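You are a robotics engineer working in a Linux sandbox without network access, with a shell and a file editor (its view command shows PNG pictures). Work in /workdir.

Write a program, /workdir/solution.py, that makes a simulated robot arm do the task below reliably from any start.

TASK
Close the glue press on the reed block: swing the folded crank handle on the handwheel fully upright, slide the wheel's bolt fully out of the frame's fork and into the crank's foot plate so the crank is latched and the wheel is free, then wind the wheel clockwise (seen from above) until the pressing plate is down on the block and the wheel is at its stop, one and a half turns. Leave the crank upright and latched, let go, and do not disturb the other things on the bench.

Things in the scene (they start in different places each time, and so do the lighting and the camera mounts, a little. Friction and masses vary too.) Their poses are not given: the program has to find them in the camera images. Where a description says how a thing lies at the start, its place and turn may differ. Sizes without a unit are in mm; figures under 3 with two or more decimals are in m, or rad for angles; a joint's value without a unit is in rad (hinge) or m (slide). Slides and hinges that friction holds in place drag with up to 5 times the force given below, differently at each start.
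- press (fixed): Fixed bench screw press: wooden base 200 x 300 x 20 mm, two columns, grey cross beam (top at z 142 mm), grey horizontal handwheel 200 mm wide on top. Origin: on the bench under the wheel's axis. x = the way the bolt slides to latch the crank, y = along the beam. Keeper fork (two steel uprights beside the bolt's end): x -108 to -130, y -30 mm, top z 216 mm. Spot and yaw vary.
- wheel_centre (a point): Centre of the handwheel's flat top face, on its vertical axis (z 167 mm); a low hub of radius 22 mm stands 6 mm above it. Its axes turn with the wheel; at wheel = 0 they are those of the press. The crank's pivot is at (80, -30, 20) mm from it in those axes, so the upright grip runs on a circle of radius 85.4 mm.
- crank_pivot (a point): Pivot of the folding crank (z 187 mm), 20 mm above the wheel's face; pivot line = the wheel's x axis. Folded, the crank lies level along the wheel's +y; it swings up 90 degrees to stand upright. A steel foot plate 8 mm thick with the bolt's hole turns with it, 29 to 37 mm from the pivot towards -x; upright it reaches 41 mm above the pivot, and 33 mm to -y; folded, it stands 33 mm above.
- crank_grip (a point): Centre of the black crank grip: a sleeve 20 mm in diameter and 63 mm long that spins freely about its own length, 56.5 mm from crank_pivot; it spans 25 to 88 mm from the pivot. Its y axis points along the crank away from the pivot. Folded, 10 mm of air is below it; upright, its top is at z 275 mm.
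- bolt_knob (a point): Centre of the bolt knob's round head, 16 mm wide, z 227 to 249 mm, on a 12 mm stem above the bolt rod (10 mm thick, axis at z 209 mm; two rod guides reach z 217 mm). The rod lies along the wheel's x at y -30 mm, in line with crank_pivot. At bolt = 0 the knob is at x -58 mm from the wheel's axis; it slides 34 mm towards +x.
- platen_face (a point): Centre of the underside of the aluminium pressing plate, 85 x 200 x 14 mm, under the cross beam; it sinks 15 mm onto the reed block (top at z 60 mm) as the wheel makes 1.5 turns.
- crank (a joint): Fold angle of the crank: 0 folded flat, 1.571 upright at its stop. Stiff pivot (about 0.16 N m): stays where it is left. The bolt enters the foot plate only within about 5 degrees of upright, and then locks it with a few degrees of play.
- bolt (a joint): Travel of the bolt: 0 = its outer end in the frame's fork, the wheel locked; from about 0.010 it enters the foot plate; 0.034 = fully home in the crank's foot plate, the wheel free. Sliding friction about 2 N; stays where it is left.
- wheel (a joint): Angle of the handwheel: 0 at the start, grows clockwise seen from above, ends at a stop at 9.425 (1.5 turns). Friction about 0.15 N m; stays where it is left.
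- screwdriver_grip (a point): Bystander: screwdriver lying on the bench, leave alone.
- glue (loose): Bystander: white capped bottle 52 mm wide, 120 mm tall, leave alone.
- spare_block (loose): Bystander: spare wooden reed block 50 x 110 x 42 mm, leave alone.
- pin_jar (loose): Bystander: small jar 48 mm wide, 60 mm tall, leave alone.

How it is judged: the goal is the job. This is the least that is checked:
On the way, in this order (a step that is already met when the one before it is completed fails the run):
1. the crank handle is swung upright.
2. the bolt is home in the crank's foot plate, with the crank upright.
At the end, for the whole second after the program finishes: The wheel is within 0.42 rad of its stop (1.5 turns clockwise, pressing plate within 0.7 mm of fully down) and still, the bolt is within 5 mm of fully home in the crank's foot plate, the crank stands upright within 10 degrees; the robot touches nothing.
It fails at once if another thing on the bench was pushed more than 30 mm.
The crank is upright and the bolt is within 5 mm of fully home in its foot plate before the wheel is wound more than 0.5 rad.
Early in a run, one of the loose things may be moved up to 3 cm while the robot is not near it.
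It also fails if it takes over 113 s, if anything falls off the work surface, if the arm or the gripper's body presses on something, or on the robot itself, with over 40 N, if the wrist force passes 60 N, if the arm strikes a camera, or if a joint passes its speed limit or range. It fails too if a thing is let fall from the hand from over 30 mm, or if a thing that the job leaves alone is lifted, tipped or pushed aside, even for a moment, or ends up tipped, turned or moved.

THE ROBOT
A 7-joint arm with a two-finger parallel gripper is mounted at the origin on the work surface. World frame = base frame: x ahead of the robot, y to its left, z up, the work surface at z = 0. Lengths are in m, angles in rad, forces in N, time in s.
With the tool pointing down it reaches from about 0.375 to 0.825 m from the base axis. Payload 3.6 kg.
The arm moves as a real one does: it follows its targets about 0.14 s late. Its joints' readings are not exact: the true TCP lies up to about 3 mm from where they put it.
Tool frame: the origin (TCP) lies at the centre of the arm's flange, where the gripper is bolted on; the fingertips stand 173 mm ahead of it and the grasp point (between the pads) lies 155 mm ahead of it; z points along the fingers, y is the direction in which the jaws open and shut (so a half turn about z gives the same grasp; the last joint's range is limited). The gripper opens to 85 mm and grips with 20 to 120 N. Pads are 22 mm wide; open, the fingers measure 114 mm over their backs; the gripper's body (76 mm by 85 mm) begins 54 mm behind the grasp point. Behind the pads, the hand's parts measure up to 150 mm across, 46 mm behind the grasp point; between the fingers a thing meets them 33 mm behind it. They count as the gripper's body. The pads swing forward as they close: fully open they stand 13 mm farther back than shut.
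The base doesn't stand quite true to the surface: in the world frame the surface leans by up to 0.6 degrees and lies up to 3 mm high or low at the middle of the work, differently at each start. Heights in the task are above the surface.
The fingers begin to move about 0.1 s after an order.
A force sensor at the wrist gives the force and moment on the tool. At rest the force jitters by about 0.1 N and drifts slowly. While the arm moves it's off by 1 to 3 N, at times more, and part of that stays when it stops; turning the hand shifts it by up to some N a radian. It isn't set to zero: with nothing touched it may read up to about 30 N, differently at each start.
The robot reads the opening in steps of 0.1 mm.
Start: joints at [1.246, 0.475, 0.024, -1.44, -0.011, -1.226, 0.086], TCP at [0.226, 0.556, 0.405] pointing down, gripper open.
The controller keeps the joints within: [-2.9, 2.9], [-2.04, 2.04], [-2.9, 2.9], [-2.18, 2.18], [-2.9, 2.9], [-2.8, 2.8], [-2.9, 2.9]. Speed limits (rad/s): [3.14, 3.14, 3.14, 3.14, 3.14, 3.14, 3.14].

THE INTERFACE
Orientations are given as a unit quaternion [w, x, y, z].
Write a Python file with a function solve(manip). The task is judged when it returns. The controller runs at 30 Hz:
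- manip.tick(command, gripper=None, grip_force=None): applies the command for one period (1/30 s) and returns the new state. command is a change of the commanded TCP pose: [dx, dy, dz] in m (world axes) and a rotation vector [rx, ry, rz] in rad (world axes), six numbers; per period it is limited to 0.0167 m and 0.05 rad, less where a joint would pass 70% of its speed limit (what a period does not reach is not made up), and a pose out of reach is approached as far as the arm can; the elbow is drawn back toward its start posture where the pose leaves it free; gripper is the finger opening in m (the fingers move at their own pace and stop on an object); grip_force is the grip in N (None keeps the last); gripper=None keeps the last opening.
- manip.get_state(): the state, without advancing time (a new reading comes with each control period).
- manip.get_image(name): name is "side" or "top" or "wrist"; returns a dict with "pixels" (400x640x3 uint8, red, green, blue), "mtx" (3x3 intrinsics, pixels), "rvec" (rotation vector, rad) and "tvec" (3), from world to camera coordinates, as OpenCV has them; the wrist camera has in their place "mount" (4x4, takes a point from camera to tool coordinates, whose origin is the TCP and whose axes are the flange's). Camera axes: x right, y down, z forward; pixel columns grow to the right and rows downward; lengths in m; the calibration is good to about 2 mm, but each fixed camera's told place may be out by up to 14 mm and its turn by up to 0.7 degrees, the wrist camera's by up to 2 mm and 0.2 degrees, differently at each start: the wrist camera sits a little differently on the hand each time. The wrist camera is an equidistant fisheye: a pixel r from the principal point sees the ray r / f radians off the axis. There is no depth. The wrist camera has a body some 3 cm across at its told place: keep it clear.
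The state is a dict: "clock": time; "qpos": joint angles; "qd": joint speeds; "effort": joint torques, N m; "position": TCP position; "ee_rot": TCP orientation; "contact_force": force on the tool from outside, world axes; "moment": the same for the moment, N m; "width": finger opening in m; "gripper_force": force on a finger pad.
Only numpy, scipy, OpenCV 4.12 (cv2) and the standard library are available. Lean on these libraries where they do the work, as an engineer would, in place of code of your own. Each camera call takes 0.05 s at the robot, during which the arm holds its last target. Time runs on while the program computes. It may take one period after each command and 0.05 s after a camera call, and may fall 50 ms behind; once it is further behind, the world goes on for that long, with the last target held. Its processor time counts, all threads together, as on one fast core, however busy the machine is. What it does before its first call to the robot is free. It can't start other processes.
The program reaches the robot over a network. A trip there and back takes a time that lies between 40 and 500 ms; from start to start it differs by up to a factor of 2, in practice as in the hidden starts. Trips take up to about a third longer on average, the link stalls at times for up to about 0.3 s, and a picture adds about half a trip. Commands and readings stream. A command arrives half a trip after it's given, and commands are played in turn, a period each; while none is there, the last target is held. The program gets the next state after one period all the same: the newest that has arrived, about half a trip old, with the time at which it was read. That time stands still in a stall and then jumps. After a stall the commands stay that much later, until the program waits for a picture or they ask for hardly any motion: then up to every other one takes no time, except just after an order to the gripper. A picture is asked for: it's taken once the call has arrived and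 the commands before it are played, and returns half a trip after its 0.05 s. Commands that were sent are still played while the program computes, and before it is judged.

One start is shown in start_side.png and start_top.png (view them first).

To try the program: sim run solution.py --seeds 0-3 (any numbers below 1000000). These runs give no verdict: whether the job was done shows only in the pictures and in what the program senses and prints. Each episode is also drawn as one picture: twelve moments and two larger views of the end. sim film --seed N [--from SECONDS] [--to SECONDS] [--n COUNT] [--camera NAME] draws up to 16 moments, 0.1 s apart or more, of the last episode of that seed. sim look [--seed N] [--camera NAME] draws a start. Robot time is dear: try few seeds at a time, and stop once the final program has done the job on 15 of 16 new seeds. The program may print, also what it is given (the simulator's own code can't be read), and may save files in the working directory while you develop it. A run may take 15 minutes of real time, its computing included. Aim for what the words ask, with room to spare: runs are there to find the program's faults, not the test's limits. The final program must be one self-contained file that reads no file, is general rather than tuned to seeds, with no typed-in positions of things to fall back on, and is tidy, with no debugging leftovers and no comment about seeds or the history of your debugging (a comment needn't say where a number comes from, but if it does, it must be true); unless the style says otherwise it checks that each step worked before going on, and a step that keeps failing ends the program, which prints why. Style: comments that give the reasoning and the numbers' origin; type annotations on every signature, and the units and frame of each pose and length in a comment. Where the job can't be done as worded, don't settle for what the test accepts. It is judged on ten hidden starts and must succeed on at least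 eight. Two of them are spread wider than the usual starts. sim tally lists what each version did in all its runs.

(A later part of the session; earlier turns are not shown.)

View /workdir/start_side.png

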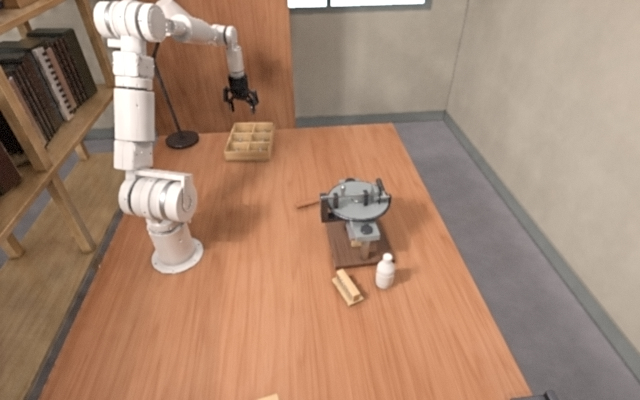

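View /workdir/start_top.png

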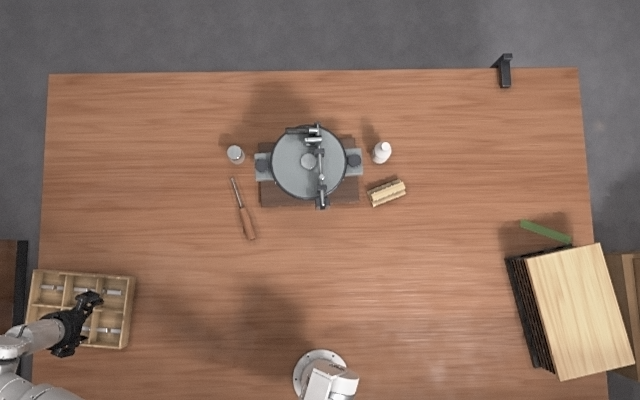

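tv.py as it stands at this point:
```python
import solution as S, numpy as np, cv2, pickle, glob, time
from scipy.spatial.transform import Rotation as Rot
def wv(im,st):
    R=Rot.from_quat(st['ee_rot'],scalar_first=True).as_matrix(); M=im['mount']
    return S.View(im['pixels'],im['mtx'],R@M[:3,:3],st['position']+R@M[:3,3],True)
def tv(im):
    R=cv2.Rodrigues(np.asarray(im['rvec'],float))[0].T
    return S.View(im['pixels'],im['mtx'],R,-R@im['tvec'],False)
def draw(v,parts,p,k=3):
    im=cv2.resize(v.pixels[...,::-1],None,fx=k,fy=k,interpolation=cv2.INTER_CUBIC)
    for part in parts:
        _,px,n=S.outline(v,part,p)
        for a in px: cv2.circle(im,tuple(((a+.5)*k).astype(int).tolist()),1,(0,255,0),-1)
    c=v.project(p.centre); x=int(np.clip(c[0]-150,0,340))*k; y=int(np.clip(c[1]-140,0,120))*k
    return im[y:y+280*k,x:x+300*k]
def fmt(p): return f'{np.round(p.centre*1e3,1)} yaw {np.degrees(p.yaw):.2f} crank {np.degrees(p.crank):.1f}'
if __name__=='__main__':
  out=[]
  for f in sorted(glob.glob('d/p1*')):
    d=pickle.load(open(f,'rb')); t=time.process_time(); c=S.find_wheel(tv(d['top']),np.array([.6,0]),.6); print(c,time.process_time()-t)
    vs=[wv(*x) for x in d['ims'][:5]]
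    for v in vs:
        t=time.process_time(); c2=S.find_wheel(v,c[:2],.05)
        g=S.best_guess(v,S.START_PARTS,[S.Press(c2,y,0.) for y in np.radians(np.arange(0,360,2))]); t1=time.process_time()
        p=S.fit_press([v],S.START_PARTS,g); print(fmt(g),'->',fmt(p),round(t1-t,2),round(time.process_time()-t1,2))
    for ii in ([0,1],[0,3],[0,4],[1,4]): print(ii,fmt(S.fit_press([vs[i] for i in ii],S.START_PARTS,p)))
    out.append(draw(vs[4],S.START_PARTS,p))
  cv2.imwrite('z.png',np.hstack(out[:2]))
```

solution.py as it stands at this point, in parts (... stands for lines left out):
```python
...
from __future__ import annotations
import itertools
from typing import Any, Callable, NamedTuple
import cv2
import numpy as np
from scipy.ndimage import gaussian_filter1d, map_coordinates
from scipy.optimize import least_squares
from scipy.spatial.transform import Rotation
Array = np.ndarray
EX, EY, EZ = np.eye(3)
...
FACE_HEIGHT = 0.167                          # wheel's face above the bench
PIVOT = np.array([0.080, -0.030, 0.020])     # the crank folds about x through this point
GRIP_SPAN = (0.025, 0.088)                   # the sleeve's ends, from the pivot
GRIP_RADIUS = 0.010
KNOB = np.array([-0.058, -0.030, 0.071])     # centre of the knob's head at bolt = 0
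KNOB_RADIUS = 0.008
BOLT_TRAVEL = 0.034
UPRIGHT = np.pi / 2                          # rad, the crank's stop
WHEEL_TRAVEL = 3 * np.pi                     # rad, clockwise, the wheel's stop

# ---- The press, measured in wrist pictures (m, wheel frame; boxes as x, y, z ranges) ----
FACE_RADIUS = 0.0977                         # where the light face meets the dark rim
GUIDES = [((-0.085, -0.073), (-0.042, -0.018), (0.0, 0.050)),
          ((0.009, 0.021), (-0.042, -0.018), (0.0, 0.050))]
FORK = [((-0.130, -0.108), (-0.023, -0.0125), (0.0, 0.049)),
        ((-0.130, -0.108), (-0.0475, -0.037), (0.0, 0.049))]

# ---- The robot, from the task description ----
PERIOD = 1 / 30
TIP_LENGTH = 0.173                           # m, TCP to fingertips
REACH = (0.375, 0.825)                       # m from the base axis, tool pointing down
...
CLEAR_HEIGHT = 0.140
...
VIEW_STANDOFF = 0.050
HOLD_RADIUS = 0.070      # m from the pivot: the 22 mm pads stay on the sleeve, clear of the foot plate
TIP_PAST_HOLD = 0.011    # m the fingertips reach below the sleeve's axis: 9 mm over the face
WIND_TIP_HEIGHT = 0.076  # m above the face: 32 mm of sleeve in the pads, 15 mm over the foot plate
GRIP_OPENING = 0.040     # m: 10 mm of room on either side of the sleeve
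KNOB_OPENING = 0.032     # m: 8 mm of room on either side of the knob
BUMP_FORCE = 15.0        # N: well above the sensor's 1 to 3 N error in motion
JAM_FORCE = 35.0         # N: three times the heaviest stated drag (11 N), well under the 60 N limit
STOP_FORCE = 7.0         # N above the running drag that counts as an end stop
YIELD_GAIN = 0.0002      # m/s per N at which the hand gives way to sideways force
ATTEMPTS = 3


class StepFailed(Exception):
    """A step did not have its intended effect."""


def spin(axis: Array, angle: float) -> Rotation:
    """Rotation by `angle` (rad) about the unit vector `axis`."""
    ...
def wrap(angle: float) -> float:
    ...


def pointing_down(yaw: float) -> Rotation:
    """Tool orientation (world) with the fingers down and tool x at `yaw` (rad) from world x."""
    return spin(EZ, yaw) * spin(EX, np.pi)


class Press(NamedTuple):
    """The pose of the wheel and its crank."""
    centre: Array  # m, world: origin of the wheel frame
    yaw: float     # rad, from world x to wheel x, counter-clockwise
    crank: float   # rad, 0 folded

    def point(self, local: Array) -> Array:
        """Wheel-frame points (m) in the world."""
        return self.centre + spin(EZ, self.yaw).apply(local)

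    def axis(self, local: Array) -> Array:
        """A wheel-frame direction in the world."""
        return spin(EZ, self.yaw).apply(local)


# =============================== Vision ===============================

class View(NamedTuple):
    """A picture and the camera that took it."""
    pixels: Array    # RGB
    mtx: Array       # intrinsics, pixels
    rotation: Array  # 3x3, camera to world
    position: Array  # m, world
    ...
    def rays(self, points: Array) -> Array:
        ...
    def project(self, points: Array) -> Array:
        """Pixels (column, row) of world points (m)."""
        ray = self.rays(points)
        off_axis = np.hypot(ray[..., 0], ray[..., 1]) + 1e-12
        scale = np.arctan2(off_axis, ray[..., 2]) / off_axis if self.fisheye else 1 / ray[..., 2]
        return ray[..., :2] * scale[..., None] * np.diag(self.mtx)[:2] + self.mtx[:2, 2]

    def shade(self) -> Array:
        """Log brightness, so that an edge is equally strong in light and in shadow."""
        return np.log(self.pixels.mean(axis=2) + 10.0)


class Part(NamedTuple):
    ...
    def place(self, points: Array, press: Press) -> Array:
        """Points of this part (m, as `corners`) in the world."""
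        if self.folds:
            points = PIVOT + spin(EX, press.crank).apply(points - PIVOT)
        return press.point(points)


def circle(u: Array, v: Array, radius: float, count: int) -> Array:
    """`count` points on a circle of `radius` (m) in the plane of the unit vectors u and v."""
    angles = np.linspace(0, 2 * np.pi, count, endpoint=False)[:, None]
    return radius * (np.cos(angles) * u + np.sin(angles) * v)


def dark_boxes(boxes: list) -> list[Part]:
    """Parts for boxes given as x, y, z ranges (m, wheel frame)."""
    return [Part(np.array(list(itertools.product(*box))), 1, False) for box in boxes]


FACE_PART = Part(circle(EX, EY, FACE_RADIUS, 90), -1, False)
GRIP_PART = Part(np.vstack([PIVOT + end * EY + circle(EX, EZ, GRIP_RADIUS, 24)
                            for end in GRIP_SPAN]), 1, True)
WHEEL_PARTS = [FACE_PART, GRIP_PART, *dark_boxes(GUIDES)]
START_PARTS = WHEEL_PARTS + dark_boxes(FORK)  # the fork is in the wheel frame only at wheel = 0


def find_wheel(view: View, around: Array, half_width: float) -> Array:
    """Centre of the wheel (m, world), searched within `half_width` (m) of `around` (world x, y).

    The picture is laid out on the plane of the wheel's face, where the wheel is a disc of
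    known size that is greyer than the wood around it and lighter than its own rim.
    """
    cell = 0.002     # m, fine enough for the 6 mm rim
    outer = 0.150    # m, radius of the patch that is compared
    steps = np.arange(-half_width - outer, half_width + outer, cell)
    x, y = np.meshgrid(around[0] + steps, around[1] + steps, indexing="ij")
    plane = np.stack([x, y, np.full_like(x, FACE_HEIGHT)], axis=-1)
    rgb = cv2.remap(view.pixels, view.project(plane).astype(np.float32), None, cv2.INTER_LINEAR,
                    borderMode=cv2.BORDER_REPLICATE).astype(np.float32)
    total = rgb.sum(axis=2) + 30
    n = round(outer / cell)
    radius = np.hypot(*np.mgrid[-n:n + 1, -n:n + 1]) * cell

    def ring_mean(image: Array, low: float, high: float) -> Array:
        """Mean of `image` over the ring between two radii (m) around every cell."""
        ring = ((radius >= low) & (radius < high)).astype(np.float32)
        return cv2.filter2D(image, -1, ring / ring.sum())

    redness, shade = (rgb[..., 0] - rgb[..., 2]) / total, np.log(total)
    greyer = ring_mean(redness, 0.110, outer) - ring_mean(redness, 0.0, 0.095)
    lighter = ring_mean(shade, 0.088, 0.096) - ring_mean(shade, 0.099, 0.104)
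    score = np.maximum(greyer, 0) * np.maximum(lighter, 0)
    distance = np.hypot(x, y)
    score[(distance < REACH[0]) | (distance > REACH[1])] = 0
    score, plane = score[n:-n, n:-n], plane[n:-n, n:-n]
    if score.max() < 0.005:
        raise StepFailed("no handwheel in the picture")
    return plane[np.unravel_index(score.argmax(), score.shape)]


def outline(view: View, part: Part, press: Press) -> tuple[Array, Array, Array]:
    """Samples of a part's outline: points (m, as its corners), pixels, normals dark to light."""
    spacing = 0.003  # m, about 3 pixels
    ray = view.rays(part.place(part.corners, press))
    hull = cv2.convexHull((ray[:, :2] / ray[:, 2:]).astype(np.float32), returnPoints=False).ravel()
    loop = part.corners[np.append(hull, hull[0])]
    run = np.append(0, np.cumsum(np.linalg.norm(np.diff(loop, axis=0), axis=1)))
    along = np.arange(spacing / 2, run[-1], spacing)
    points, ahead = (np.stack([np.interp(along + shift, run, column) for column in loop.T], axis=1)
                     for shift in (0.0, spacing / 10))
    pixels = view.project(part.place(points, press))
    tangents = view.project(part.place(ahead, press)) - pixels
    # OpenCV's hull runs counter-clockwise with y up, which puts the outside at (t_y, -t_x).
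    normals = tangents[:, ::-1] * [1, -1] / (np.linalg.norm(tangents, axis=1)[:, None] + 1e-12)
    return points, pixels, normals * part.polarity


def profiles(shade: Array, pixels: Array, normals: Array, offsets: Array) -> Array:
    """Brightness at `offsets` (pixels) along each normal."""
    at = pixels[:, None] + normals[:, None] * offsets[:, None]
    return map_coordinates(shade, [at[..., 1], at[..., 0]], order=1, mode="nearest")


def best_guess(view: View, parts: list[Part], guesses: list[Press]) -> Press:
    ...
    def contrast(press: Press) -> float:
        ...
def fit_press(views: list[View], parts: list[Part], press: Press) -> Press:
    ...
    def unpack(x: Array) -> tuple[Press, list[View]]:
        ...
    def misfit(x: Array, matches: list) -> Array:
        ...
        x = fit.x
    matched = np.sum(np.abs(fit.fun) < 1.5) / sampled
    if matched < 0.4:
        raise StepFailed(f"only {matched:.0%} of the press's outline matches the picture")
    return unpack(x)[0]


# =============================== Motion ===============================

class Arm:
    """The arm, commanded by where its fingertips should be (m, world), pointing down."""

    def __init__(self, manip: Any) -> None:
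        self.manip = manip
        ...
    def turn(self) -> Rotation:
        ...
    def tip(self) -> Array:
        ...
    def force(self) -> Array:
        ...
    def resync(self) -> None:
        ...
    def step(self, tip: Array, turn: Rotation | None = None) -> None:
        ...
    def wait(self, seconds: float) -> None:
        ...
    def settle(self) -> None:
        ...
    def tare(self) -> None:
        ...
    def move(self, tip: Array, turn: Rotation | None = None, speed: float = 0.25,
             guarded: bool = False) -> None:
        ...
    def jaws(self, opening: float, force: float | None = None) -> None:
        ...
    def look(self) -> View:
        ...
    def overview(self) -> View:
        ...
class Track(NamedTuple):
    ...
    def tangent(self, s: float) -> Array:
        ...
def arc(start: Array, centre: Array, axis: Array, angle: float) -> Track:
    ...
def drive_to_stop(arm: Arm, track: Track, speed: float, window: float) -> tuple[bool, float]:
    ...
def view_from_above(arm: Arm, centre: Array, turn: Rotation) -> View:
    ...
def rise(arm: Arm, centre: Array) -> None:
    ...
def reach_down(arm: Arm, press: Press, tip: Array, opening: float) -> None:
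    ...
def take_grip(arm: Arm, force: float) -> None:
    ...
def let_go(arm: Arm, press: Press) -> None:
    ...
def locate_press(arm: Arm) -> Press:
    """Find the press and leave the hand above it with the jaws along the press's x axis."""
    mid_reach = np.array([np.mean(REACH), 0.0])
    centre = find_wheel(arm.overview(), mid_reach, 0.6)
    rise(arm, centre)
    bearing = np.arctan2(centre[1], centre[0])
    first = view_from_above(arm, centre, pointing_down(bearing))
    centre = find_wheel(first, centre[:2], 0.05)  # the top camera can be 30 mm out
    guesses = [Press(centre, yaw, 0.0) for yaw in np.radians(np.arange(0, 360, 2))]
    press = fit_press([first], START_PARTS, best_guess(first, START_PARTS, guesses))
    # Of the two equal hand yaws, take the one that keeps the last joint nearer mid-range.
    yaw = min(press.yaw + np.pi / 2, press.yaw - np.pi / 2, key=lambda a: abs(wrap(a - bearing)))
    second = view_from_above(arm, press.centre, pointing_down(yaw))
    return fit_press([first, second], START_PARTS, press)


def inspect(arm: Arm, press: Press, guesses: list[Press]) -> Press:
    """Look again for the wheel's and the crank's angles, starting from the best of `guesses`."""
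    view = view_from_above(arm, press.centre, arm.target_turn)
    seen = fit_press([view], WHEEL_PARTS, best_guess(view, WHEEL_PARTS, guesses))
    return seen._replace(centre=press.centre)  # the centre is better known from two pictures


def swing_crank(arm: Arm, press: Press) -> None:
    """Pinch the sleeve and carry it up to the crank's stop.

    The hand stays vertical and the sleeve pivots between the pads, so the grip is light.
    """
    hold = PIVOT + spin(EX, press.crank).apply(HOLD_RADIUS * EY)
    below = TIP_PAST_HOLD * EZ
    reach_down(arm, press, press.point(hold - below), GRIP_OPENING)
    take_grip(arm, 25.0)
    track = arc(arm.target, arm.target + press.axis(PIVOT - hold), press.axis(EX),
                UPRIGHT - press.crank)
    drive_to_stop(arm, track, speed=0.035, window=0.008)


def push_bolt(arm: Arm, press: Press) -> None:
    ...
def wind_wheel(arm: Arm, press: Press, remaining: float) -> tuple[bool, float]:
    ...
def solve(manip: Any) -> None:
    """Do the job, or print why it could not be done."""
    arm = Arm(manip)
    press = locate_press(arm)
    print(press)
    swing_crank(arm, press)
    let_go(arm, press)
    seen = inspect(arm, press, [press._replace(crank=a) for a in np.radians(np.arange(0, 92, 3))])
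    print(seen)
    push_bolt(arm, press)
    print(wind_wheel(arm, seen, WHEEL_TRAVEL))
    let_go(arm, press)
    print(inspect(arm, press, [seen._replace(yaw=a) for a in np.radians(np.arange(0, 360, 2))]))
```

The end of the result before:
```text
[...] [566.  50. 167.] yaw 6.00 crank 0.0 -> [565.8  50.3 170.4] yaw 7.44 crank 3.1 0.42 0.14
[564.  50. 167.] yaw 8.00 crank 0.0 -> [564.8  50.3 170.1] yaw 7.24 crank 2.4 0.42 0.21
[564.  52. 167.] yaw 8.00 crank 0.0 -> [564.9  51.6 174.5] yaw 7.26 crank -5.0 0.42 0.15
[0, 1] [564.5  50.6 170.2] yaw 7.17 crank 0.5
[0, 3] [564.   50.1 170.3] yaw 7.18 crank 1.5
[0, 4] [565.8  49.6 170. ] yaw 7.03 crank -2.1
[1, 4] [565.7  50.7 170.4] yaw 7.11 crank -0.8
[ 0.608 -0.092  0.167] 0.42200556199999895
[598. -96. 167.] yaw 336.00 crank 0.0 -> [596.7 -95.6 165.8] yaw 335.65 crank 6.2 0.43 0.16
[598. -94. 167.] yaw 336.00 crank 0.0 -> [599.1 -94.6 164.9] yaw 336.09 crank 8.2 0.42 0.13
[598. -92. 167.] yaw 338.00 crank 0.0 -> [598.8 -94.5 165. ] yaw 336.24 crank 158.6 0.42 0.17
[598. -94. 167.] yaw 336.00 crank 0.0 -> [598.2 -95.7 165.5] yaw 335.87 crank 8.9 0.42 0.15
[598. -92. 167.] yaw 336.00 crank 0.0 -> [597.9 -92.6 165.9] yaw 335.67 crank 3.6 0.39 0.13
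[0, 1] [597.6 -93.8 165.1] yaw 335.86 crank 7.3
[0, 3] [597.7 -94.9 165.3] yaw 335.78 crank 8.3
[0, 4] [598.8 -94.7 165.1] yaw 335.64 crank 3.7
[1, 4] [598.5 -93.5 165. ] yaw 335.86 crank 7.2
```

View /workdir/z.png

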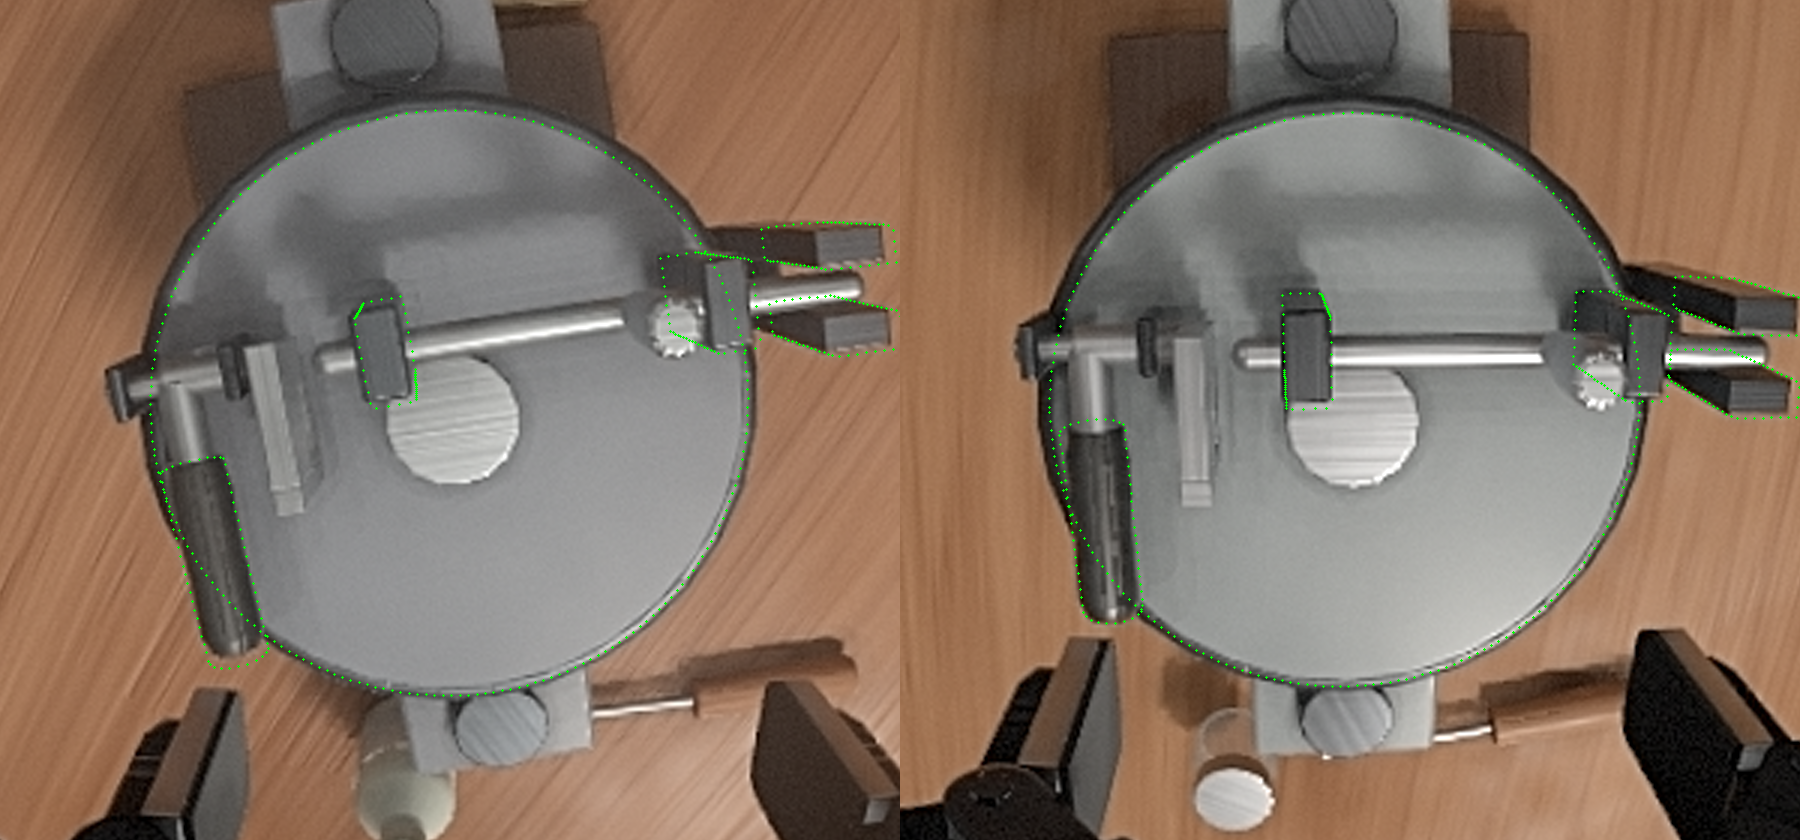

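```bash
cd /workdir; cat > v3.py <<'E'
from tv import *
out=[]
for f,c in zip(sorted(glob.glob('d/p1*')),[(.4905,.2805,.167),(.565,.0505,.170),(.598,-.094,.165)]):
    d=pickle.load(open(f,'rb')); vs=[wv(*x) for x in d['ims'][:5]]
    for v in (vs[0],vs[3],vs[4]):
        a=np.linspace(0,2*np.pi,1500); r=np.arange(.088,.112,.0002)
        P=np.array(c)+np.stack([np.cos(a),np.sin(a),0*a],1)[None]*r[:,None,None]
        im=cv2.remap(v.pixels[...,::-1].copy(),v.project(P).astype(np.float32),None,cv2.INTER_CUBIC)
        im[[35,60,85],::8]=(0,255,0); im[-3:]=255; out.append(im)
cv2.imwrite('z.png',np.vstack(out))
E
python3 v3.py
```

View /workdir/z.png

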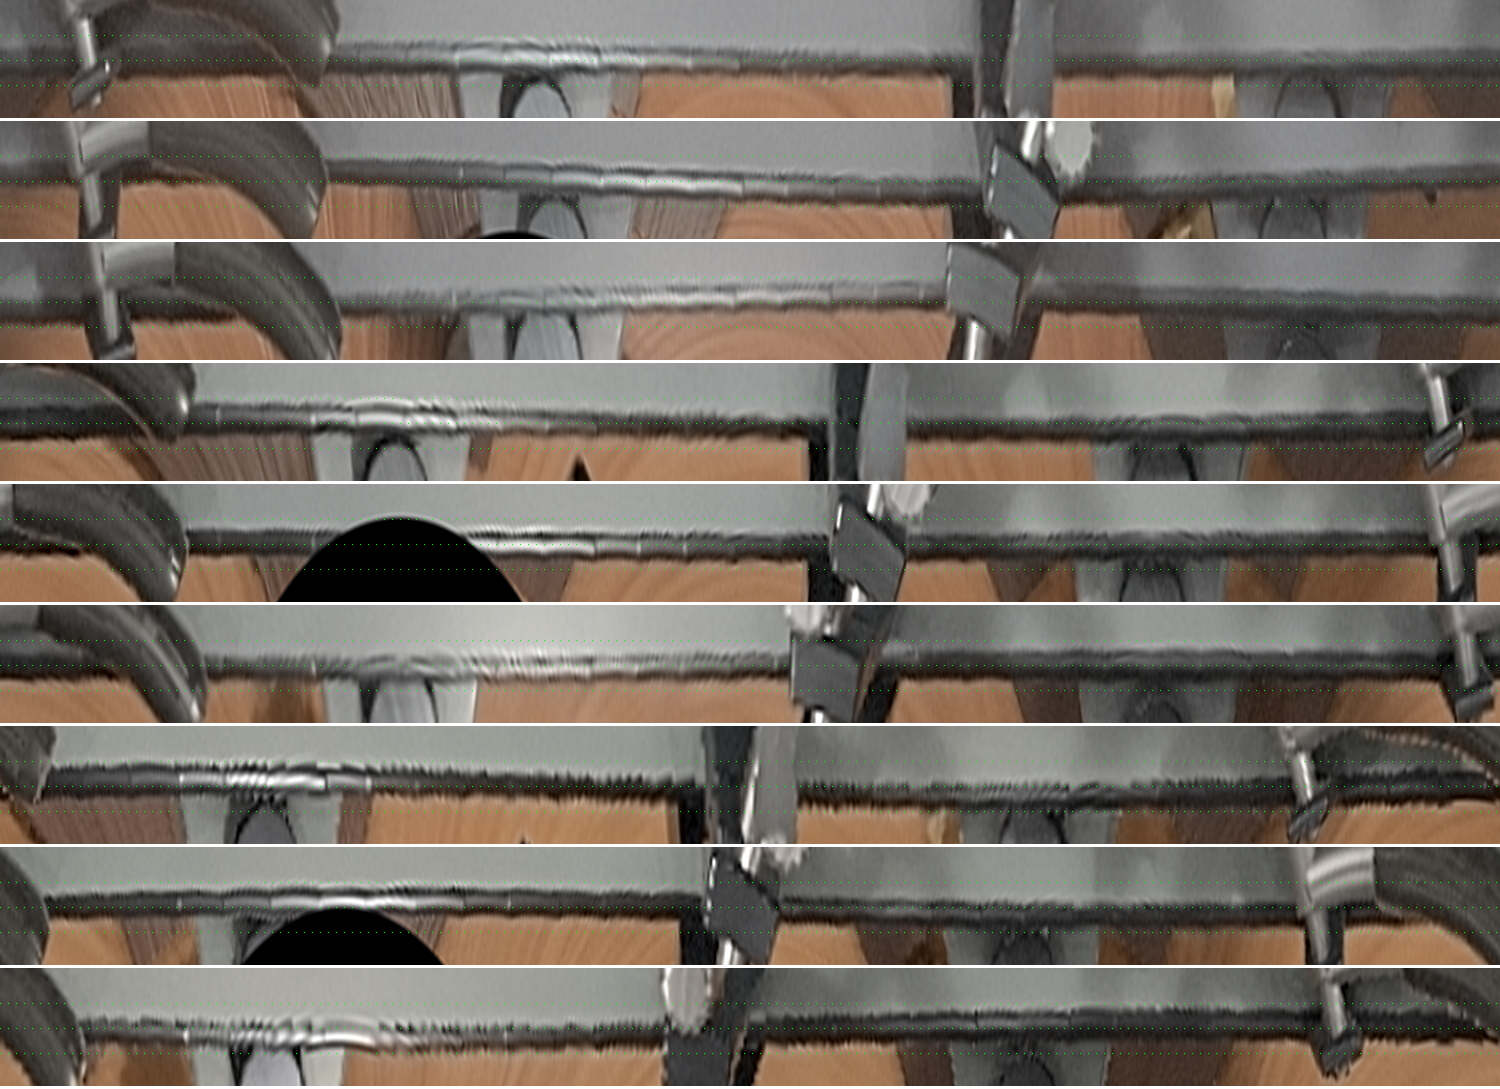

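```bash
cd /workdir; cat > v4.py <<'E'
from tv import *
out=[]
for f,c,yaw in zip(sorted(glob.glob('d/p1*')),[(.4905,.2805,.167),(.565,.0505,.170),(.598,-.094,.165)],[42,7.2,335.8]):
    d=pickle.load(open(f,'rb')); vs=[wv(*x) for x in d['ims'][:5]]
    p=S.Press(np.array(c),np.radians(yaw),0)
    for v in (vs[0],vs[4]):
        Y,X=np.meshgrid(np.arange(180,-180,-.4),np.arange(140,-140,-.4))
        P=p.point(np.stack([X,Y,0*X-25],-1).reshape(-1,3)*1e-3).reshape(*X.shape,3)
        im=cv2.remap(v.pixels[...,::-1].copy(),v.project(P).astype(np.float32),None,cv2.INTER_CUBIC)
        if v is vs[4]: im=cv2.cvtColor(np.clip(40+2*(im[...,2].astype(int)-im[...,0]),0,255).astype(np.uint8),cv2.COLOR_GRAY2BGR)
        im[::25,::5]=(0,255,255); im[::5,::25]=(0,255,255); im[350]=255; im[:,450]=255
        out.append(im[130:570])
cv2.imwrite('z.png',np.vstack([np.hstack(out[i:i+2]) for i in (0,2,4)]))
E
python3 v4.py
```

View /workdir/z.png

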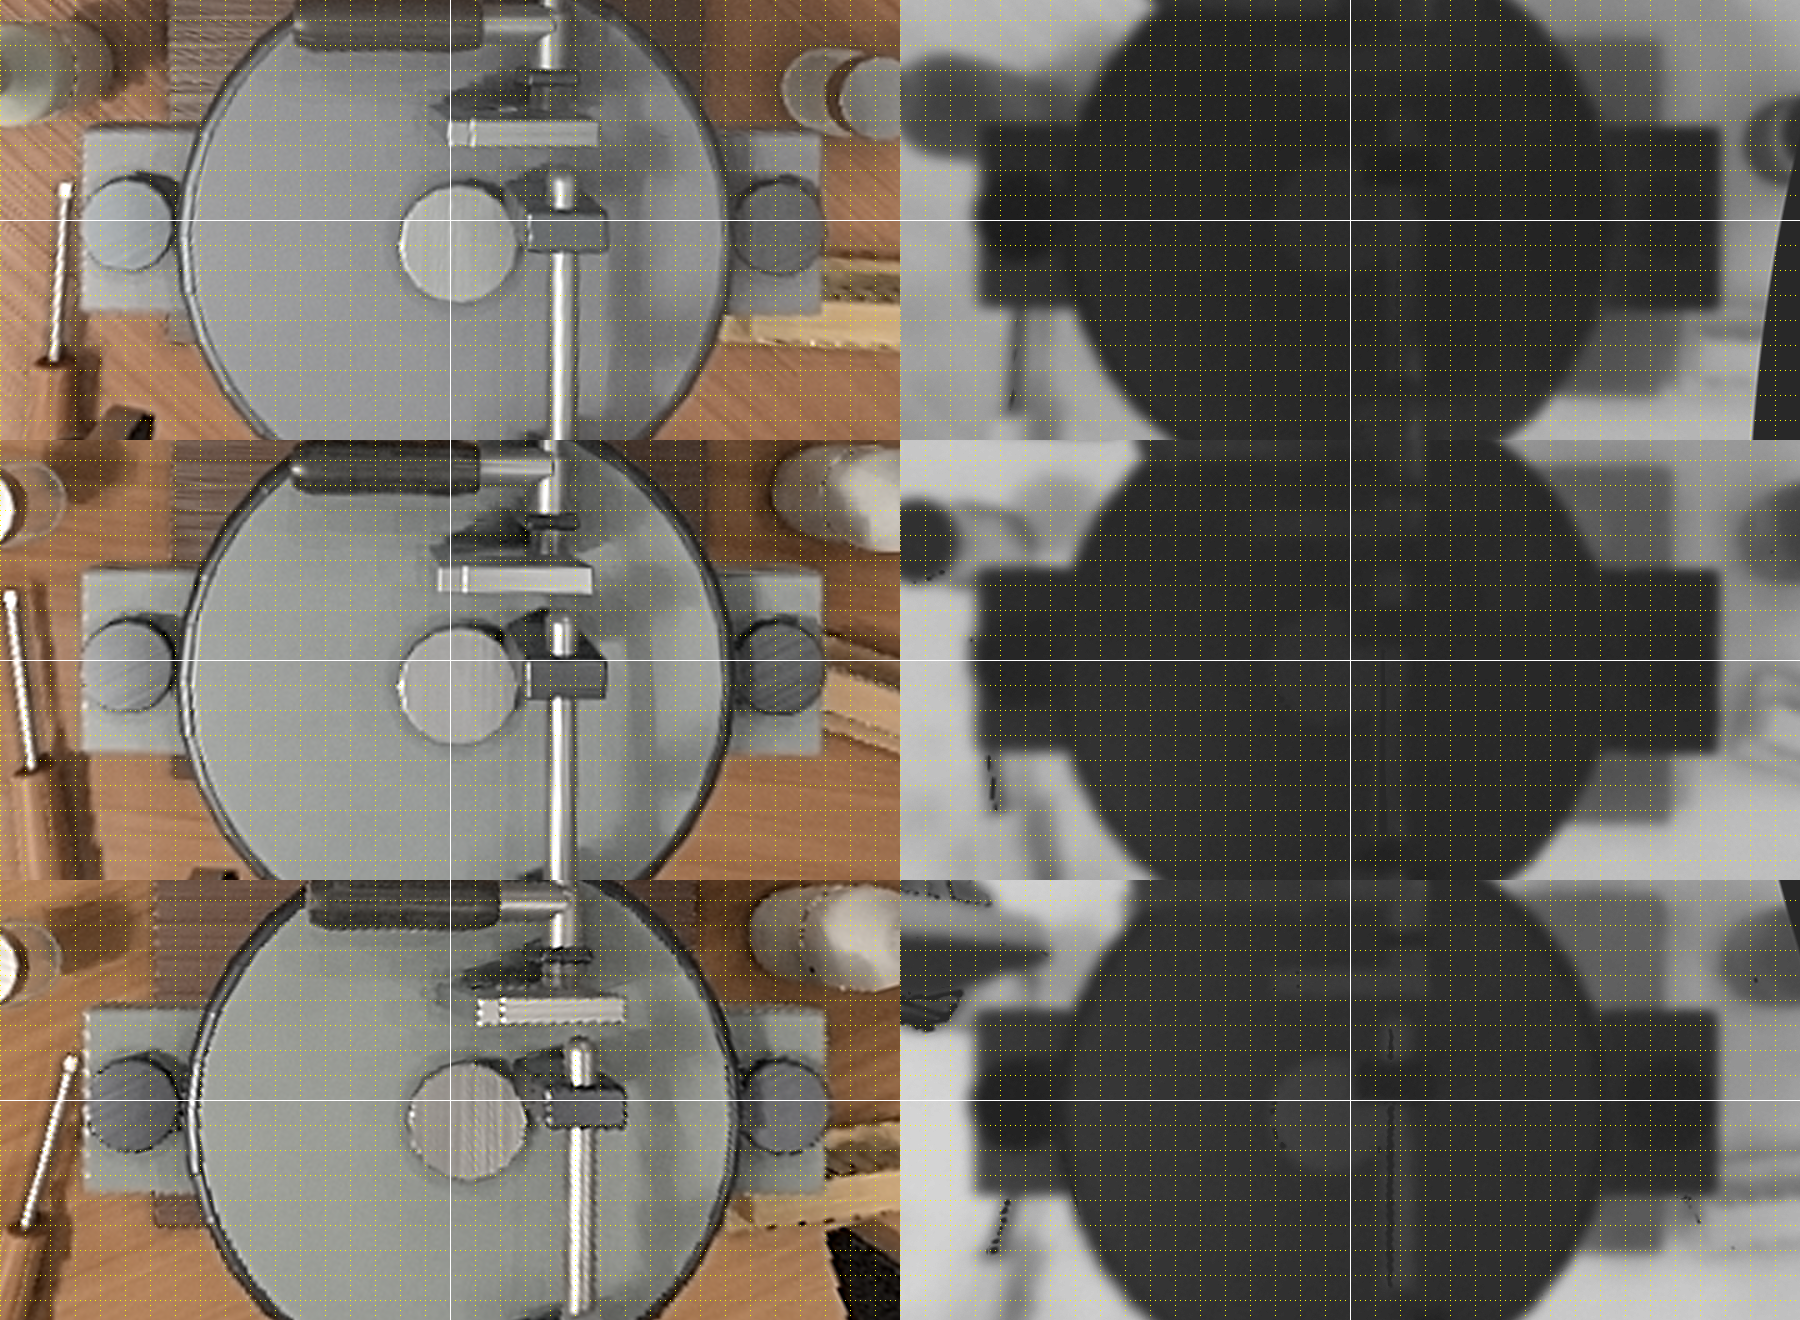

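```bash
cd /workdir; cat > ed.py <<'E'
import re
s=open('solution.py').read()
def between(a,b,new):
    global s
    i=s.index(a); j=s.index(b,i); s=s[:i]+new+s[j:]
between('FACE_RADIUS =','GUIDES =','''RIM_RADIUS = 0.1030                          # outside of the wheel's dark rim
RIM_LEVEL = -0.005
BEAM = [((-0.036, 0.036), (-0.148, 0.148), (-0.025,))]  # its top face
''')
between('class Press(','# =============================== Vision','''class Press(NamedTuple):
    """The pose of the press and of its wheel and crank."""
    centre: Array       # m, world: origin of the wheel frame
    yaw: float          # rad, from world x to the press's x, counter-clockwise
    wheel: float = 0.0  # rad, clockwise from the start
    crank: float = 0.0  # rad, 0 folded

    def axis(self, local: Array) -> Array:
        """Wheel-frame directions in the world."""
        return spin(EZ, self.yaw - self.wheel).apply(local)

    def point(self, local: Array) -> Array:
        """Wheel-frame points (m) in the world."""
        return self.centre + self.axis(local)


''')
between('    def shade(self)','def circle','''    def tones(self) -> dict[str, Array]:
        """Two grey-level pictures, in both of which a part is darker than its background.

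        Grey parts against wood show best in redness, which ignores the glints on the metal;
        black parts against the grey wheel show only in brightness.
        """
        rgb = self.pixels.astype(np.float32)
        return {"redness": rgb[..., 0] - rgb[..., 2], "brightness": rgb.mean(axis=2)}


class Part(NamedTuple):
    """A convex part of the press whose outline can be seen."""
    corners: Array  # m, wheel frame, with wheel and crank at 0
    body: str       # what it is fixed to: "frame", "wheel" or "crank"
    tone: str       # which of View.tones shows it

    def place(self, points: Array, press: Press) -> Array:
        """Points of this part (m, as `corners`) in the world."""
        if self.body == "frame":
            press = press._replace(wheel=0.0)
        if self.body == "crank":
            points = PIVOT + spin(EX, press.crank).apply(points - PIVOT)
        return press.point(points)


''')
between('def dark_boxes','def find_wheel','''def box_parts(boxes: list, body: str, tone: str) -> list[Part]:
    """Parts for boxes given as x, y, z ranges (m, wheel frame)."""
    return [Part(np.array(list(itertools.product(*box))), body, tone) for box in boxes]


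PARTS = [
    # The rim looks the same at any wheel angle, so it may as well belong to the frame.
    Part(RIM_LEVEL * EZ + circle(EX, EY, RIM_RADIUS, 90), "frame", "redness"),
    *box_parts(BEAM + FORK, "frame", "redness"),
    *box_parts(GUIDES, "wheel", "brightness"),
    Part(np.vstack([PIVOT + end * EY + circle(EX, EZ, GRIP_RADIUS, 24) for end in GRIP_SPAN]),
         "crank", "brightness"),
]


''')
s=s.replace('pixels, normals dark to light."""','pixels, outward normals."""').replace('normals * part.polarity','normals')
between('def profiles','# =============================== Motion','''def profiles(image: Array, pixels: Array, normals: Array, offsets: Array) -> Array:
    """Grey levels at `offsets` (pixels) along each normal."""
    at = pixels[:, None] + normals[:, None] * offsets[:, None]
    return map_coordinates(image, [at[..., 1], at[..., 0]], order=1, mode="nearest")


def best_guess(view: View, press: Press, name: str, angles: Array) -> Press:
    """`press` with its angle `name` set to the one of `angles` (rad) that best suits the picture."""
    tones = view.tones()
    moved = {"yaw": ("frame", "wheel", "crank"), "wheel": ("wheel", "crank"), "crank": ("crank",)}

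    def contrast(guess: Press) -> float:
        """Mean step across the outlines, capped at 40 levels so that no glint can dominate."""
        sides = np.vstack([
            profiles(tones[part.tone], *outline(view, part, guess)[1:], np.array([-3.0, 3.0]))
            for part in PARTS if part.body in moved[name]])
        return float(np.clip(sides[:, 1] - sides[:, 0], -40, 40).mean())

    return max((press._replace(**{name: angle}) for angle in angles), key=contrast)


def fit_press(views: list[View], press: Press, joints: tuple[str, ...] = ()) -> Press:
    """Refine the place and yaw of `press`, and its `joints`, on the edges in wrist pictures.

    The camera's sideways place on the hand (told to 2 mm) is fitted too: it shifts pictures
    taken at different hand yaws in different directions, so two of them reveal it.
    """
    tones = [view.tones() for view in views]
    angles = ("yaw", *joints)

    def unpack(x: Array) -> tuple[Press, list[View]]:
        """x = camera shift (m, camera x and y), centre (m, world), `angles` (rad)."""
        return press._replace(centre=x[2:5], **dict(zip(angles, x[5:]))), [
            view._replace(position=view.position + view.rotation[:, :2] @ x[:2]) for view in views]

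    def misfit(x: Array, matches: list) -> Array:
        """Outline-to-edge distances (pixels), and a weak pull on the camera shift."""
        pose, moved = unpack(x)
        gaps = [((moved[i].project(part.place(points, pose)) - edges) * normals).sum(axis=1)
                for i, part, points, edges, normals in matches]
        return np.concatenate([*gaps, x[:2] / 0.001])

    x = np.array([0.0, 0.0, *press.centre, *(getattr(press, name) for name in angles)])
    for reach in (7.0, 4.0, 3.0):  # pixels searched on either side of the outline
        pose, moved = unpack(x)
        offsets = np.arange(-reach - 2, reach + 2.1, 0.25)  # 2 pixels more for the filter's sake
        matches, sampled = [], 0
        for (i, view), part in itertools.product(enumerate(moved), PARTS):
            points, pixels, normals = outline(view, part, pose)
            levels = profiles(tones[i][part.tone], pixels, normals, offsets)
            slope = 4 * gaussian_filter1d(levels, 3, order=1, mode="nearest")  # levels a pixel
            peak = offsets[slope.argmax(axis=1)]
            seen = (slope.max(axis=1) > 4) & (np.abs(peak) < reach)
            edges = pixels + normals * peak[:, None]
            matches.append((i, part, points[seen], edges[seen], normals[seen]))
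            sampled += len(points)
        fit = least_squares(misfit, x, args=(matches,), loss="cauchy", f_scale=reach / 4,
                            x_scale=[0.001] * 5 + [0.01] * len(angles), max_nfev=15)
        x = fit.x
    matched = np.sum(np.abs(fit.fun) < 1.5) / sampled
    if matched < 0.2:
        raise StepFailed(f"only {matched:.0%} of the press's outline matches the picture")
    return unpack(x)[0]


''')
between('    guesses = [Press(centre','    # Of the two','''    press = fit_press([first], best_guess(first, Press(centre, 0.0), "yaw", ALL_ROUND))
''')
between('    return fit_press([first, second]','def swing_crank','''    return fit_press([first, second], press)


def inspect(arm: Arm, press: Press, joint: str, angles: Array) -> Press:
    """Look again for the angle of `joint`, which is near one of `angles` (rad)."""
    view = view_from_above(arm, press.centre, arm.target_turn)
    seen = fit_press([view], best_guess(view, press, joint, angles), ("wheel", "crank"))
    # The centre and the yaw are better known from the first two pictures.
    return press._replace(wheel=seen.wheel, crank=seen.crank)


''')
s=s.replace('ATTEMPTS = 3\n','ATTEMPTS = 3\nALL_ROUND = np.radians(np.arange(0, 360, 3))\n')
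s=s.replace('[press._replace(crank=a) for a in np.radians(np.arange(0, 92, 3))]','"crank", np.radians(np.arange(0, 92, 3))').replace('inspect(arm, press, [seen._replace(yaw=a) for a in np.radians(np.arange(0, 360, 2))])','inspect(arm, seen, "wheel", ALL_ROUND)')
open('solution.py','w').write(s)
t=open('tv.py').read()
t=t[:t.index("if __name__")].replace("def draw(v,parts,p,k=3)","def draw(v,p,k=3)").replace("in parts","in S.PARTS").replace("crank {np","wheel {np.degrees(p.wheel):.1f} crank {np").replace("c[0]-150,0,340","c[0]-150,0,340")+'''
LS=[]
_ls=S.least_squares
def ls(*a,**k):
    r=_ls(*a,**k); LS.append((r,k['args'][0])); return r
S.least_squares=ls
def info():
    r,m=LS[-1]; i=0; o=[]
    for _,part,pts,_,_ in m:
        o.append(f'{len(pts)}:{np.median(r.fun[i:i+len(pts)]):+.2f}'); i+=len(pts)
    return f'shift {np.round(r.x[:2]*1e3,1)} '+' '.join(o[:7])
if __name__=='__main__':
  out=[]
  for f in sorted(glob.glob('d/p1*')):
    d=pickle.load(open(f,'rb')); c=S.find_wheel(tv(d['top']),np.array([.6,0]),.6)
    vs=[wv(*x) for x in d['ims'][:5]]
    for v in vs:
        c2=S.find_wheel(v,c[:2],.05)
        g=S.best_guess(v,S.Press(c2,0.),'yaw',S.ALL_ROUND)
        p=S.fit_press([v],g); print(fmt(p),info())
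    for ii in ([0,1],[0,3],[0,4],[1,4]): print(ii,fmt(S.fit_press([vs[i] for i in ii],p)),info()[:20])
    out.append(draw(vs[4],p))
  cv2.imwrite('z.png',np.hstack(out[:2]))
'''
open('tv.py','w').write(t)
E
python3 ed.py; python3 tv.py
```

```text
[491.2 280.1 171.6] yaw 41.75 wheel 0.0 crank 0.0 shift [-0. -0.] 132:-0.46 103:+0.39 43:+0.94 28:+0.51 33:+1.49 45:-0.26 52:+0.06
[489.9 280.6 170.5] yaw 41.99 wheel 0.0 crank 0.0 shift [-0. -0.] 136:-0.25 92:+0.02 25:+1.34 33:+0.41 36:-0.13 54:+0.06 46:-0.24
[489.5 280.9 171.1] yaw 42.03 wheel 0.0 crank 0.0 shift [-0.  0.] 127:-0.25 94:-0.09 22:+1.45 0:+nan 22:-0.23 45:+0.02 46:-0.24
[489.4 279.1 171.1] yaw 41.90 wheel 0.0 crank 0.0 shift [-0.  0.] 138:-0.11 71:+0.24 30:+0.61 31:-0.52 39:+0.18 43:-0.57 56:+0.06
[491.6 281.7 170.9] yaw 41.82 wheel 0.0 crank 0.0 shift [-0. -0.] 120:-0.28 81:+0.54 31:+0.52 40:+0.88 31:+0.27 56:+0.84 56:+0.54
[0, 1] [490.2 279.8 171. ] yaw 41.90 wheel 0.0 crank 0.0 shift [-0.2  0.9] 13
[0, 3] [490.8 278.8 171.5] yaw 41.80 wheel 0.0 crank 0.0 shift [1. 1.] 131:-0
[0, 4] [492.1 280.5 170.9] yaw 41.75 wheel 0.0 crank 0.0 shift [ 0.2 -1.1] 13
[1, 4] [490.7 281.2 170.5] yaw 41.94 wheel 0.0 crank 0.0 shift [ 1.  -0.1] 13
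[565.5  49.4 174.7] yaw 7.04 wheel 0.0 crank 0.0 shift [-0. -0.] 152:-0.36 107:+0.18 45:+1.10 28:+0.75 34:+1.38 42:-0.19 49:-0.48
[565.9  51.  173.3] yaw 7.24 wheel 0.0 crank 0.0 shift [ 0. -0.] 135:-0.40 99:+0.21 27:+1.10 34:+0.73 40:+0.02 55:-0.06 49:-0.25
[565.5  51.5 173.9] yaw 7.30 wheel 0.0 crank 0.0 shift [-0. -0.] 132:-0.29 93:-0.12 25:+1.46 31:+1.22 28:-0.25 54:-0.12 50:-0.41
[564.5  50.3 174.6] yaw 7.29 wheel 0.0 crank 0.0 shift [-0. -0.] 139:-0.16 68:+0.10 42:+0.76 32:+0.25 29:+0.79 38:+0.25 53:-0.02
[565.3  50.9 174.5] yaw 7.05 wheel 0.0 crank 0.0 shift [-0.  0.] 136:-0.33 99:-0.00 30:+0.38 33:+0.88 32:+0.88 57:-0.53 47:+0.24
[0, 1] [564.7  50.4 174. ] yaw 7.16 wheel 0.0 crank 0.0 shift [-1.1  0.6] 15
[0, 3] [564.6  49.4 174.9] yaw 7.16 wheel 0.0 crank 0.0 shift [-0.   0.9] 15
[0, 4] [566.1  50.2 174.4] yaw 7.05 wheel 0.0 crank 0.0 shift [-0.8 -0.7] 15
[1, 4] [565.5  51.1 173.8] yaw 7.18 wheel 0.0 crank 0.0 shift [-0.3 -0.1] 13
[598.  -95.5 170. ] yaw 335.63 wheel 0.0 crank 0.0 shift [-0. -0.] 150:-0.31 107:+0.05 38:+0.83 35:+0.74 37:-0.03 46:-0.09 44:-0.90
[599.2 -93.9 169. ] yaw 335.88 wheel 0.0 crank 0.0 shift [0. 0.] 137:-0.24 93:+0.47 26:+1.33 35:+1.33 44:-0.15 50:-0.21 48:+0.27
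[599.  -93.3 169.5] yaw 335.85 wheel 0.0 crank 0.0 shift [0. 0.] 120:-0.23 89:-0.01 21:+1.92 35:+1.68 37:-0.10 49:-0.09 41:-0.04
[598.3 -95.6 170.3] yaw 335.70 wheel 0.0 crank 0.0 shift [0. 0.] 136:-0.09 55:-0.04 40:+1.02 32:+0.32 38:+0.86 41:+0.09 59:-0.23
[598.2 -92.9 170.2] yaw 335.68 wheel 0.0 crank 0.0 shift [ 0. -0.] 142:-0.38 105:+0.04 29:+0.38 49:+0.63 41:+1.12 51:+0.48 56:+0.22
[0, 1] [597.8 -93.9 169.4] yaw 335.73 wheel 0.0 crank 0.0 shift [-1.4  0.4] 15
[0, 3] [598.2 -95.4 170.1] yaw 335.66 wheel 0.0 crank 0.0 shift [-0.1 -0.2] 14
[0, 4] [599.4 -94.2 169.7] yaw 335.66 wheel 0.0 crank 0.0 shift [-1.4 -1.3] 14
[1, 4] [598.8 -93.2 169.3] yaw 335.77 wheel 0.0 crank 0.0 shift [-0.5 -0.5] 13
numpy/_core/fromnumeric.py:3860: RuntimeWarning: Mean of empty slice.
  return _methods._mean(a, axis=axis, dtype=dtype,
numpy/_core/_methods.py:144: RuntimeWarning: invalid value encountered in scalar divide
  ret = ret.dtype.type(ret / rcount)
```

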